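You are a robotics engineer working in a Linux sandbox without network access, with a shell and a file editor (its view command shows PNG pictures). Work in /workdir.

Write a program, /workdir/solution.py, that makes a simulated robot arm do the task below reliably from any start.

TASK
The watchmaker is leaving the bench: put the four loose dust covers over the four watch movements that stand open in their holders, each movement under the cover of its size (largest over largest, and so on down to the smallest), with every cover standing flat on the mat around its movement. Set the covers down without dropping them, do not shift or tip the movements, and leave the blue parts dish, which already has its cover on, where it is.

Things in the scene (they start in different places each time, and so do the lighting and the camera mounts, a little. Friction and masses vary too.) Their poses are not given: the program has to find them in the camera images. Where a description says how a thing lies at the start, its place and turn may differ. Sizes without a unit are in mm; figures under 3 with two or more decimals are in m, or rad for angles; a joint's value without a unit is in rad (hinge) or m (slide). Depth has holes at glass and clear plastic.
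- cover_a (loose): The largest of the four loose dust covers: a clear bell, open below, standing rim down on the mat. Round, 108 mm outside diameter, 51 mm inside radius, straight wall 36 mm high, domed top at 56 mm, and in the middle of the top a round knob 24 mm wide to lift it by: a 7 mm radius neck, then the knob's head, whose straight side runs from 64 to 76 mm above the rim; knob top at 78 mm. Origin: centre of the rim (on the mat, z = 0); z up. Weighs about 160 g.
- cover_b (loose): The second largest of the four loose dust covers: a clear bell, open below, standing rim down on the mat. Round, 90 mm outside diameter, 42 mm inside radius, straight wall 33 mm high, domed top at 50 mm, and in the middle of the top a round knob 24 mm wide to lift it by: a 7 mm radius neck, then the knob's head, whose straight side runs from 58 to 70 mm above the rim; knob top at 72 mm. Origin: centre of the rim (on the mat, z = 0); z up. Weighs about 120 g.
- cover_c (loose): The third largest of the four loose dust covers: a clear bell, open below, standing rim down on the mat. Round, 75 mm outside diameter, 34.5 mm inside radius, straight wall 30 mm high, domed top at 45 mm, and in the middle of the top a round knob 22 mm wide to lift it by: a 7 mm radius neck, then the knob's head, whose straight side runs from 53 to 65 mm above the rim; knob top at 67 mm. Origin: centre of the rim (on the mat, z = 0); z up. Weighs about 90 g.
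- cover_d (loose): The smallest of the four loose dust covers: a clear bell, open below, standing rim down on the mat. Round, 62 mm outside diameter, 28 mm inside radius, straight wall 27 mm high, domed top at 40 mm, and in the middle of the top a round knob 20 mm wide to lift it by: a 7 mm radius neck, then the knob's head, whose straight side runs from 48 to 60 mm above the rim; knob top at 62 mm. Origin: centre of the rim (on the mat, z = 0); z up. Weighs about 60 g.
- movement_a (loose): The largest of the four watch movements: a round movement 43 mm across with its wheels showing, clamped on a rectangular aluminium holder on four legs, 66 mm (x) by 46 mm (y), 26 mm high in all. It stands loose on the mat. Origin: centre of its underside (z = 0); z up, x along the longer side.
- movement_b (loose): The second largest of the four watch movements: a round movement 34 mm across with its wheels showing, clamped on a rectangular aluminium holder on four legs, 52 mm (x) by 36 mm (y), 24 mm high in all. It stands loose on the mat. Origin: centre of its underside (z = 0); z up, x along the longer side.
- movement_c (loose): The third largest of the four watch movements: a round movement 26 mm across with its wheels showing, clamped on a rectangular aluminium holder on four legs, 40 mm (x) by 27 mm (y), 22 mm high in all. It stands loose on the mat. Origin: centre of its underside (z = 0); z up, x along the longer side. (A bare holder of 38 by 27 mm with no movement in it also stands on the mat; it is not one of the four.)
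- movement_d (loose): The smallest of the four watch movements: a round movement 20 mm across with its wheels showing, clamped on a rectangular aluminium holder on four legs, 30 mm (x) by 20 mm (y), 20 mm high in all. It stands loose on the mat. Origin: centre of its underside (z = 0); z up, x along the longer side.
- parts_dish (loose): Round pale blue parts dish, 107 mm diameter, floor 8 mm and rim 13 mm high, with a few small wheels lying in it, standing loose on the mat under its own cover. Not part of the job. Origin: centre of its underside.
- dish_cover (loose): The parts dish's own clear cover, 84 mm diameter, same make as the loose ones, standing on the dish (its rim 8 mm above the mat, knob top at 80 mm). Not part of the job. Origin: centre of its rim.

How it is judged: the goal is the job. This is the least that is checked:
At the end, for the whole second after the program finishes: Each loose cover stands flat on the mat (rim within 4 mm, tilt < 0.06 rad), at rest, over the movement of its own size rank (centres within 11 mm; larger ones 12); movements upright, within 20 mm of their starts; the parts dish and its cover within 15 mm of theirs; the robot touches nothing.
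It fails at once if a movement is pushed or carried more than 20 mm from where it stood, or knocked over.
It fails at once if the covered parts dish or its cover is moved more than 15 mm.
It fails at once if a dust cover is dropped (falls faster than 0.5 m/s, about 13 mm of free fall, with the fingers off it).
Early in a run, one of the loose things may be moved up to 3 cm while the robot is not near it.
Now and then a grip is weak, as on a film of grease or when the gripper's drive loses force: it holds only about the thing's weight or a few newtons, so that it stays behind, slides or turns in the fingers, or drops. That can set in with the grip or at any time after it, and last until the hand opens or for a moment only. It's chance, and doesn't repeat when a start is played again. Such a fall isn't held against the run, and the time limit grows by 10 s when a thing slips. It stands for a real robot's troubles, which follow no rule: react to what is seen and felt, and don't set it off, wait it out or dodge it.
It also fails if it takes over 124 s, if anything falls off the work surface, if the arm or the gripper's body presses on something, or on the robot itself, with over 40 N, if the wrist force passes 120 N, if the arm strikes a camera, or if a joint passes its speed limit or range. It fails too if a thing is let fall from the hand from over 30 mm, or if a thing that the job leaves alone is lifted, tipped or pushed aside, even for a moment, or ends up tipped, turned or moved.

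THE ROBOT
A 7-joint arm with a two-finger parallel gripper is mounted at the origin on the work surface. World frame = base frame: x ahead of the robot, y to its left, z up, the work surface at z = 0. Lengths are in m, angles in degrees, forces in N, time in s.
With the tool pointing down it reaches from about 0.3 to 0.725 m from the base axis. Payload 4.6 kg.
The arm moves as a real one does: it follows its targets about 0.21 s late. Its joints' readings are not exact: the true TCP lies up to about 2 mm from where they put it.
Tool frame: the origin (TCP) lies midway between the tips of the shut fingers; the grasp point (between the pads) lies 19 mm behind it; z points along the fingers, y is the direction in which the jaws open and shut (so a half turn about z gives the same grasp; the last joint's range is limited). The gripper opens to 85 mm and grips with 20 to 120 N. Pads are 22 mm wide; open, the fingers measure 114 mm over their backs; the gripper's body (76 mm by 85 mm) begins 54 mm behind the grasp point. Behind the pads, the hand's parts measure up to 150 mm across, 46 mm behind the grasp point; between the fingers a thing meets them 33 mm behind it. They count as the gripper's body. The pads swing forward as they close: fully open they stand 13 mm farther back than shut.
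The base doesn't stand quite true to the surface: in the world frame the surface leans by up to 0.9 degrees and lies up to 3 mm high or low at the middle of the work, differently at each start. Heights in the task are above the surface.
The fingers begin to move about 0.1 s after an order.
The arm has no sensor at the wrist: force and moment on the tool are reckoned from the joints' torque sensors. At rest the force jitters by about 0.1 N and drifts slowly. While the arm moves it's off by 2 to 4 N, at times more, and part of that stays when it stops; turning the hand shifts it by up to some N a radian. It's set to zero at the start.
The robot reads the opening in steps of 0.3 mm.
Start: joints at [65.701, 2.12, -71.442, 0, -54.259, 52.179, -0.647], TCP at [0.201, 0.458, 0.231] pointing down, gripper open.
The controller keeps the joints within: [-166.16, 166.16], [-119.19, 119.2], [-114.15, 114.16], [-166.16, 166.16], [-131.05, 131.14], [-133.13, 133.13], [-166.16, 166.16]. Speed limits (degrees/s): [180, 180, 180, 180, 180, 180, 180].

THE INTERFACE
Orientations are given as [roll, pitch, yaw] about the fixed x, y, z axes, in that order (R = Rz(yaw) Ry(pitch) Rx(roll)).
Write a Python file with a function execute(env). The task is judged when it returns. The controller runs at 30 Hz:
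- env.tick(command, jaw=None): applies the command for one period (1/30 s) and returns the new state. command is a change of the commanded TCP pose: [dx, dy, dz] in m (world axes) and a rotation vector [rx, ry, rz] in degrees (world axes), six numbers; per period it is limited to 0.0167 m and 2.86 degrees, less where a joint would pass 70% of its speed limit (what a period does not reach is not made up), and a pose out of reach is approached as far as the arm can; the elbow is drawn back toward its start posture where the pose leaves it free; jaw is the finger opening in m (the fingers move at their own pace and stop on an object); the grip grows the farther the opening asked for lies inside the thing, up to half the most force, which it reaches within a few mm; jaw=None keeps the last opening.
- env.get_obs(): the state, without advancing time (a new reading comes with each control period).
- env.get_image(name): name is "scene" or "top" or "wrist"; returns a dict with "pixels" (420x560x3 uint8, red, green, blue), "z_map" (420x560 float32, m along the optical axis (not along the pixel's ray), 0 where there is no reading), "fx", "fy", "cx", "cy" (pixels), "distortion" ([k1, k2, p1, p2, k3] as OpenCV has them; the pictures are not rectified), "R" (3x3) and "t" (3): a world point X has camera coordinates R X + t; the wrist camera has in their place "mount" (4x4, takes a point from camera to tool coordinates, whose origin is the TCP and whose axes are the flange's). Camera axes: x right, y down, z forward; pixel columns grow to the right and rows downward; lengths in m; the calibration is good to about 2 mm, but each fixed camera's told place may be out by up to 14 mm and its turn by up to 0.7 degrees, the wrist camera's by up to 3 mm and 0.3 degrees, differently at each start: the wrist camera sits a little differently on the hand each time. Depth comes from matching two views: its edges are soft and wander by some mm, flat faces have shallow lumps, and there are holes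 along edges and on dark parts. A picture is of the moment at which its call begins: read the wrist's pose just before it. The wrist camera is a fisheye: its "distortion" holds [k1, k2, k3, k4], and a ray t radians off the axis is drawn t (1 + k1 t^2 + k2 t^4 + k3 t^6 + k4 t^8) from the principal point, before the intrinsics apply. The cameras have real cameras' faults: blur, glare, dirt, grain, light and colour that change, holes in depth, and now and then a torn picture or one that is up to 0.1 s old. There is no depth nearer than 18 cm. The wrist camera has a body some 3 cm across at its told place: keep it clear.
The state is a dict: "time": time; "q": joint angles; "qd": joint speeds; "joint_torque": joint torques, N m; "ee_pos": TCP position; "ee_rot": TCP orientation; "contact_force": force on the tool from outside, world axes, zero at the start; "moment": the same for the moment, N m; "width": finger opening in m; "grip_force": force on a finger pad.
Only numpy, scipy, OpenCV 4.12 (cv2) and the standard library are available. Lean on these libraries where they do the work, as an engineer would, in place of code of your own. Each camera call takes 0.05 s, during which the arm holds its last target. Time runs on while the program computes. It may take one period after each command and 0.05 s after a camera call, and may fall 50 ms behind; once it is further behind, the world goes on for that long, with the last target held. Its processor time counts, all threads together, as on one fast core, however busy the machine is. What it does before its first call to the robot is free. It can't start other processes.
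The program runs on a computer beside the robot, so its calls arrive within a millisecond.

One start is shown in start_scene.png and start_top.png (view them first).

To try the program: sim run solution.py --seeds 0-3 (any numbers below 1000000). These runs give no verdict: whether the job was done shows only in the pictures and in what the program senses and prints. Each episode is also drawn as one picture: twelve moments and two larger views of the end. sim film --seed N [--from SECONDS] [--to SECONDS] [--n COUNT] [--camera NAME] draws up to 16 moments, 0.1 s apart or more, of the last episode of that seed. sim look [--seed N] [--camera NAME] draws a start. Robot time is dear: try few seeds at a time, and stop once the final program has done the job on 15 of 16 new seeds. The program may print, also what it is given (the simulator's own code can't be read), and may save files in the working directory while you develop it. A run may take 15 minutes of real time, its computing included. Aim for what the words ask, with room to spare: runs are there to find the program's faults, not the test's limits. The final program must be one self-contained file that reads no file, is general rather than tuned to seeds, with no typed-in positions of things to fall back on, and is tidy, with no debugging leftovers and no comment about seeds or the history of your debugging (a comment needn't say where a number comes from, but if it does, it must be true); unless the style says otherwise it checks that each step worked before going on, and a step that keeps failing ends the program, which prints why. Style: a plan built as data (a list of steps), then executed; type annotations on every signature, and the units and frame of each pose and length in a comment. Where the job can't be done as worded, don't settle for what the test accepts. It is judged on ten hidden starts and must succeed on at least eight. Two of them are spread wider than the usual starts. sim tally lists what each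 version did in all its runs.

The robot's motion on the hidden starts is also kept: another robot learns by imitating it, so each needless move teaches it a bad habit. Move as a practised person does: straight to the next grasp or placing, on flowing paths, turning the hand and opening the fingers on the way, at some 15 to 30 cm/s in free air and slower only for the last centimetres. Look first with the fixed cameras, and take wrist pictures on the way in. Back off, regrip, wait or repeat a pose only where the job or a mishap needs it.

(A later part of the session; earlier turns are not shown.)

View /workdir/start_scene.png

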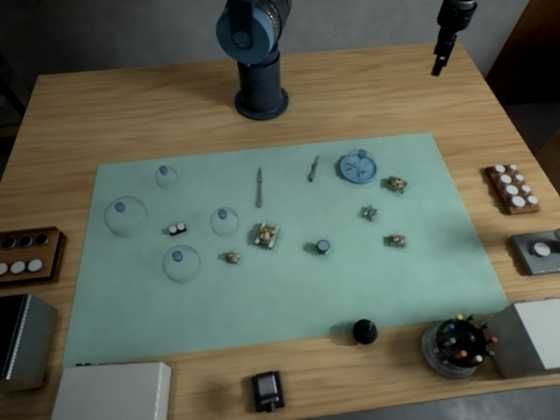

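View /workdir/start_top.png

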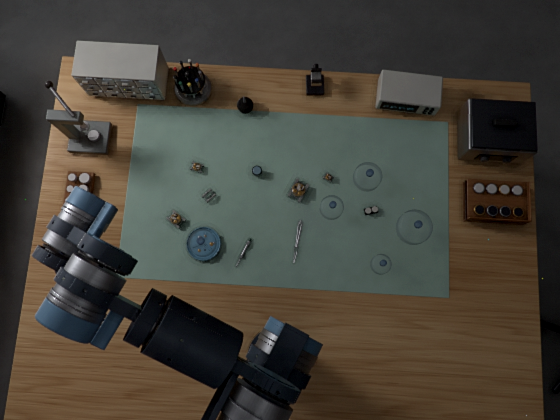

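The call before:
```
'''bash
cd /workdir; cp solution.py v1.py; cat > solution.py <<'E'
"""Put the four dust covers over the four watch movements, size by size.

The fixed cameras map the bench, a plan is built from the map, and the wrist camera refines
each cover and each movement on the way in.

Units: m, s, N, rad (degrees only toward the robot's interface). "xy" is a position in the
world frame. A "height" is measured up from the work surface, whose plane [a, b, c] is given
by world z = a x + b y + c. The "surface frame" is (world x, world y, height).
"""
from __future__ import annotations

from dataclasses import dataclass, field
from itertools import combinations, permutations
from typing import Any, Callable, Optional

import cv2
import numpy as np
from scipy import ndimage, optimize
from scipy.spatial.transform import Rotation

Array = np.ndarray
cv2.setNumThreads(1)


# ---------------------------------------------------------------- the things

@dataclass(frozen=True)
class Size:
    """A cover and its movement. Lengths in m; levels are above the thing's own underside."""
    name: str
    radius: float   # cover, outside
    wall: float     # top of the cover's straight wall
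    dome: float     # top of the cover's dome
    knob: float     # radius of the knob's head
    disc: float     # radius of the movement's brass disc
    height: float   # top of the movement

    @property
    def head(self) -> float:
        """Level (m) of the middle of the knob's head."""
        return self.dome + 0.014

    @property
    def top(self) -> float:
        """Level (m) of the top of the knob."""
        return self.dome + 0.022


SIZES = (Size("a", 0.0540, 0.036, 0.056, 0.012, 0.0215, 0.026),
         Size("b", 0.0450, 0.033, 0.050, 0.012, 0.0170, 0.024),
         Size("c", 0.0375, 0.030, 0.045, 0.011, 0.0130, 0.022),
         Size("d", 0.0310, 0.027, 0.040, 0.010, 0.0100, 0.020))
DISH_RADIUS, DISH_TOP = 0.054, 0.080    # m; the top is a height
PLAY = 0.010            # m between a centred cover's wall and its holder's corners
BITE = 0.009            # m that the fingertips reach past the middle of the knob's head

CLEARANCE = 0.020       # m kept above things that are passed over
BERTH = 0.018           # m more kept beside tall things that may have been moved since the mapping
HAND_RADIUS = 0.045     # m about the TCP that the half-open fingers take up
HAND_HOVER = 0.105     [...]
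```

View /workdir/pics/o1.png

```text
1.16.1 2.3.5
0 0.32 0.24/0.02 [8.7 4.8 2.6 1.1] [0. 0. 0. 0.] tool 80 
1 0.33 0.22/0.06 [7.7 4.3 2.4 1.5] [5.1 0.  0.  0. ] tool 66 [0.5  0.23]
2 0.30 0.29/0.03 [7.7 4.7 2.2 1.2] [0. 0. 0. 0.] tool 82 
3 0.31 0.18/0.05 [8.2 4.8 2.6 0.9] [0. 0. 0. 0.] tool 28 
4 0.30 0.16/0.02 [7.6 4.8 2.8 0.9] [0. 0. 0. 0.] tool 49 
5 0.34 0.17/0.02 [7.9 4.4 2.3 0.9] [0. 0. 0. 0.] tool 73 
6 0.29 0.21/0.02 [8.3 4.1 2.5 1.6] [0. 0. 0. 0.] tool 101 
7 0.28 0.21/0.02 [9.  5.4 2.6 1. ] [0.8 0.  0.  0. ] tool 42 
8 0.28 0.21/0.06 [7.9 5.9 2.7 1.1] [0. 0. 0. 0.] tool 44 
9 0.41 0.17/0.03 [7.8 4.2 2.3 1.3] [0. 0. 0. 0.] tool 80 
10 0.31 0.20/0.05 [7.8 5.2 2.5 1. ] [0. 0. 0. 0.] tool 25 
11 0.40 0.21/0.04 [8.2 4.9 2.5 1. ] [0.1 0.1 0.  0. ] tool -8 
12 0.29 0.19/0.02 [7.5 5.3 2.1 1.3] [1.7 6.8 0.  0. ] tool 90 
13 0.29 0.15/0.01 [8.2 5.3 2.4 1.2] [0. 0. 0. 0.] tool 15 
14 0.30 0.22/0.01 [7.7 4.6 2.6 1. ] [0.3 0.  0.  0. ] tool 89 
15 0.30 0.18/0.02 [7.5 5.  2.4 1.2] [0. 0. 0. 0.] tool 187 
16 0.28 0.20/0.02 [8.5 4.7 2.7 1.3] [5.9 5.9 0.  0. ] tool 65 
17 0.31 0.14/0.04 [8.  5.  2.5 1.2] [0.2 0.  0.  0. ] tool 18 
18 0.39 0.26/0.03 [8.  5.6 2.4 1.5] [0. 0. 0. 0.] tool 74 
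19 0.30 0.25/0.02 [7.8 4.9 2.9 1.2] [0. 0. 0. 0.] tool 86 
20 0.30 0.26/0.06 [7.7 5.3 2.6 1.4] [0. 0. 0. 0.] tool 15 
21 0.29 0.29/0.01 [7.8 4.8 2.9 1.2] [0. 0. 0. 0.] tool 69 
22 0.30 0.20/0.02 [8.  4.7 2.3 1.5] [8.5 0.  0.  3.5] tool -8 
23 0.29 0.21/0.12 [7.9 4.8 2.4 1.6] [0. 0. 0. 0.] tool 60 [0.77 0.11]
24 0.29 0.21/0.02 [8.  4.7 2.4 1.5] [3.5 0.  0.  3.5] tool 51 
25 0.29 0.22/0.03 [7.7 4.9 2.6 1.2] [0.  1.4 1.  0. ] tool 93 
26 0.29 0.23/0.03 [8.5 5.1 2.4 1.3] [0. 0. 0. 0.] tool 59 
27 0.30 0.23/0.03 [7.9 4.4 2.6 1. ] [0. 0. 0. 0.] tool 100 
28 0.29 0.21/0.04 [7.9 4.4 2.2 1.3] [0.  0.  0.  1.2] tool 74 
29 0.30 0.21/0.04 [7.9 4.8 2.7 1.1] [0. 0. 0. 0.] tool 110 
30 0.28 0.20/0.01 [7.7 5.1 2.5 1.3] [2. 0. 0. 0.] tool 139 
31 0.29 0.16/0.05 [8.4 4.2 2.9 1. ] [0.  8.6 0.  8.6] tool 129 
32 0.28 0.19/0.03 [7.7 5.2 2.7 0.7] [0. 0. 0. 0.] tool 165 
33 0.28 0.24/0.03 [7.9 4.6 2.6 1. ] [0. 0. 0. 0.] tool 73 
34 0.28 0.26/0.03 [7.9 5.7 2.5 1.3] [0. 0. 0. 0.] tool 137 
35 0.30 0.15/0.02 [7.8 4.7 2.5 1.1] [1.7 1.7 0.  0. ] tool 58 
36 0.31 0.15/0.10 [8.4 4.2 2.5 1.3] [0. 0. 0. 0.] tool 96 [0.78 0.05]
37 0.32 0.21/0.02 [8.4 5.  2.4 1.4] [0. 0. 0. 0.] tool 65 
38 0.32 0.25/0.06 [8.3 5.2 2.8 1.2] [0.  6.8 6.8 0. ] tool 37 [0.52 0.25]
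39 0.29 0.15/0.02 [8.3 5.1 2.3 1.1] [0. 0. 0. 0.] tool 946
```

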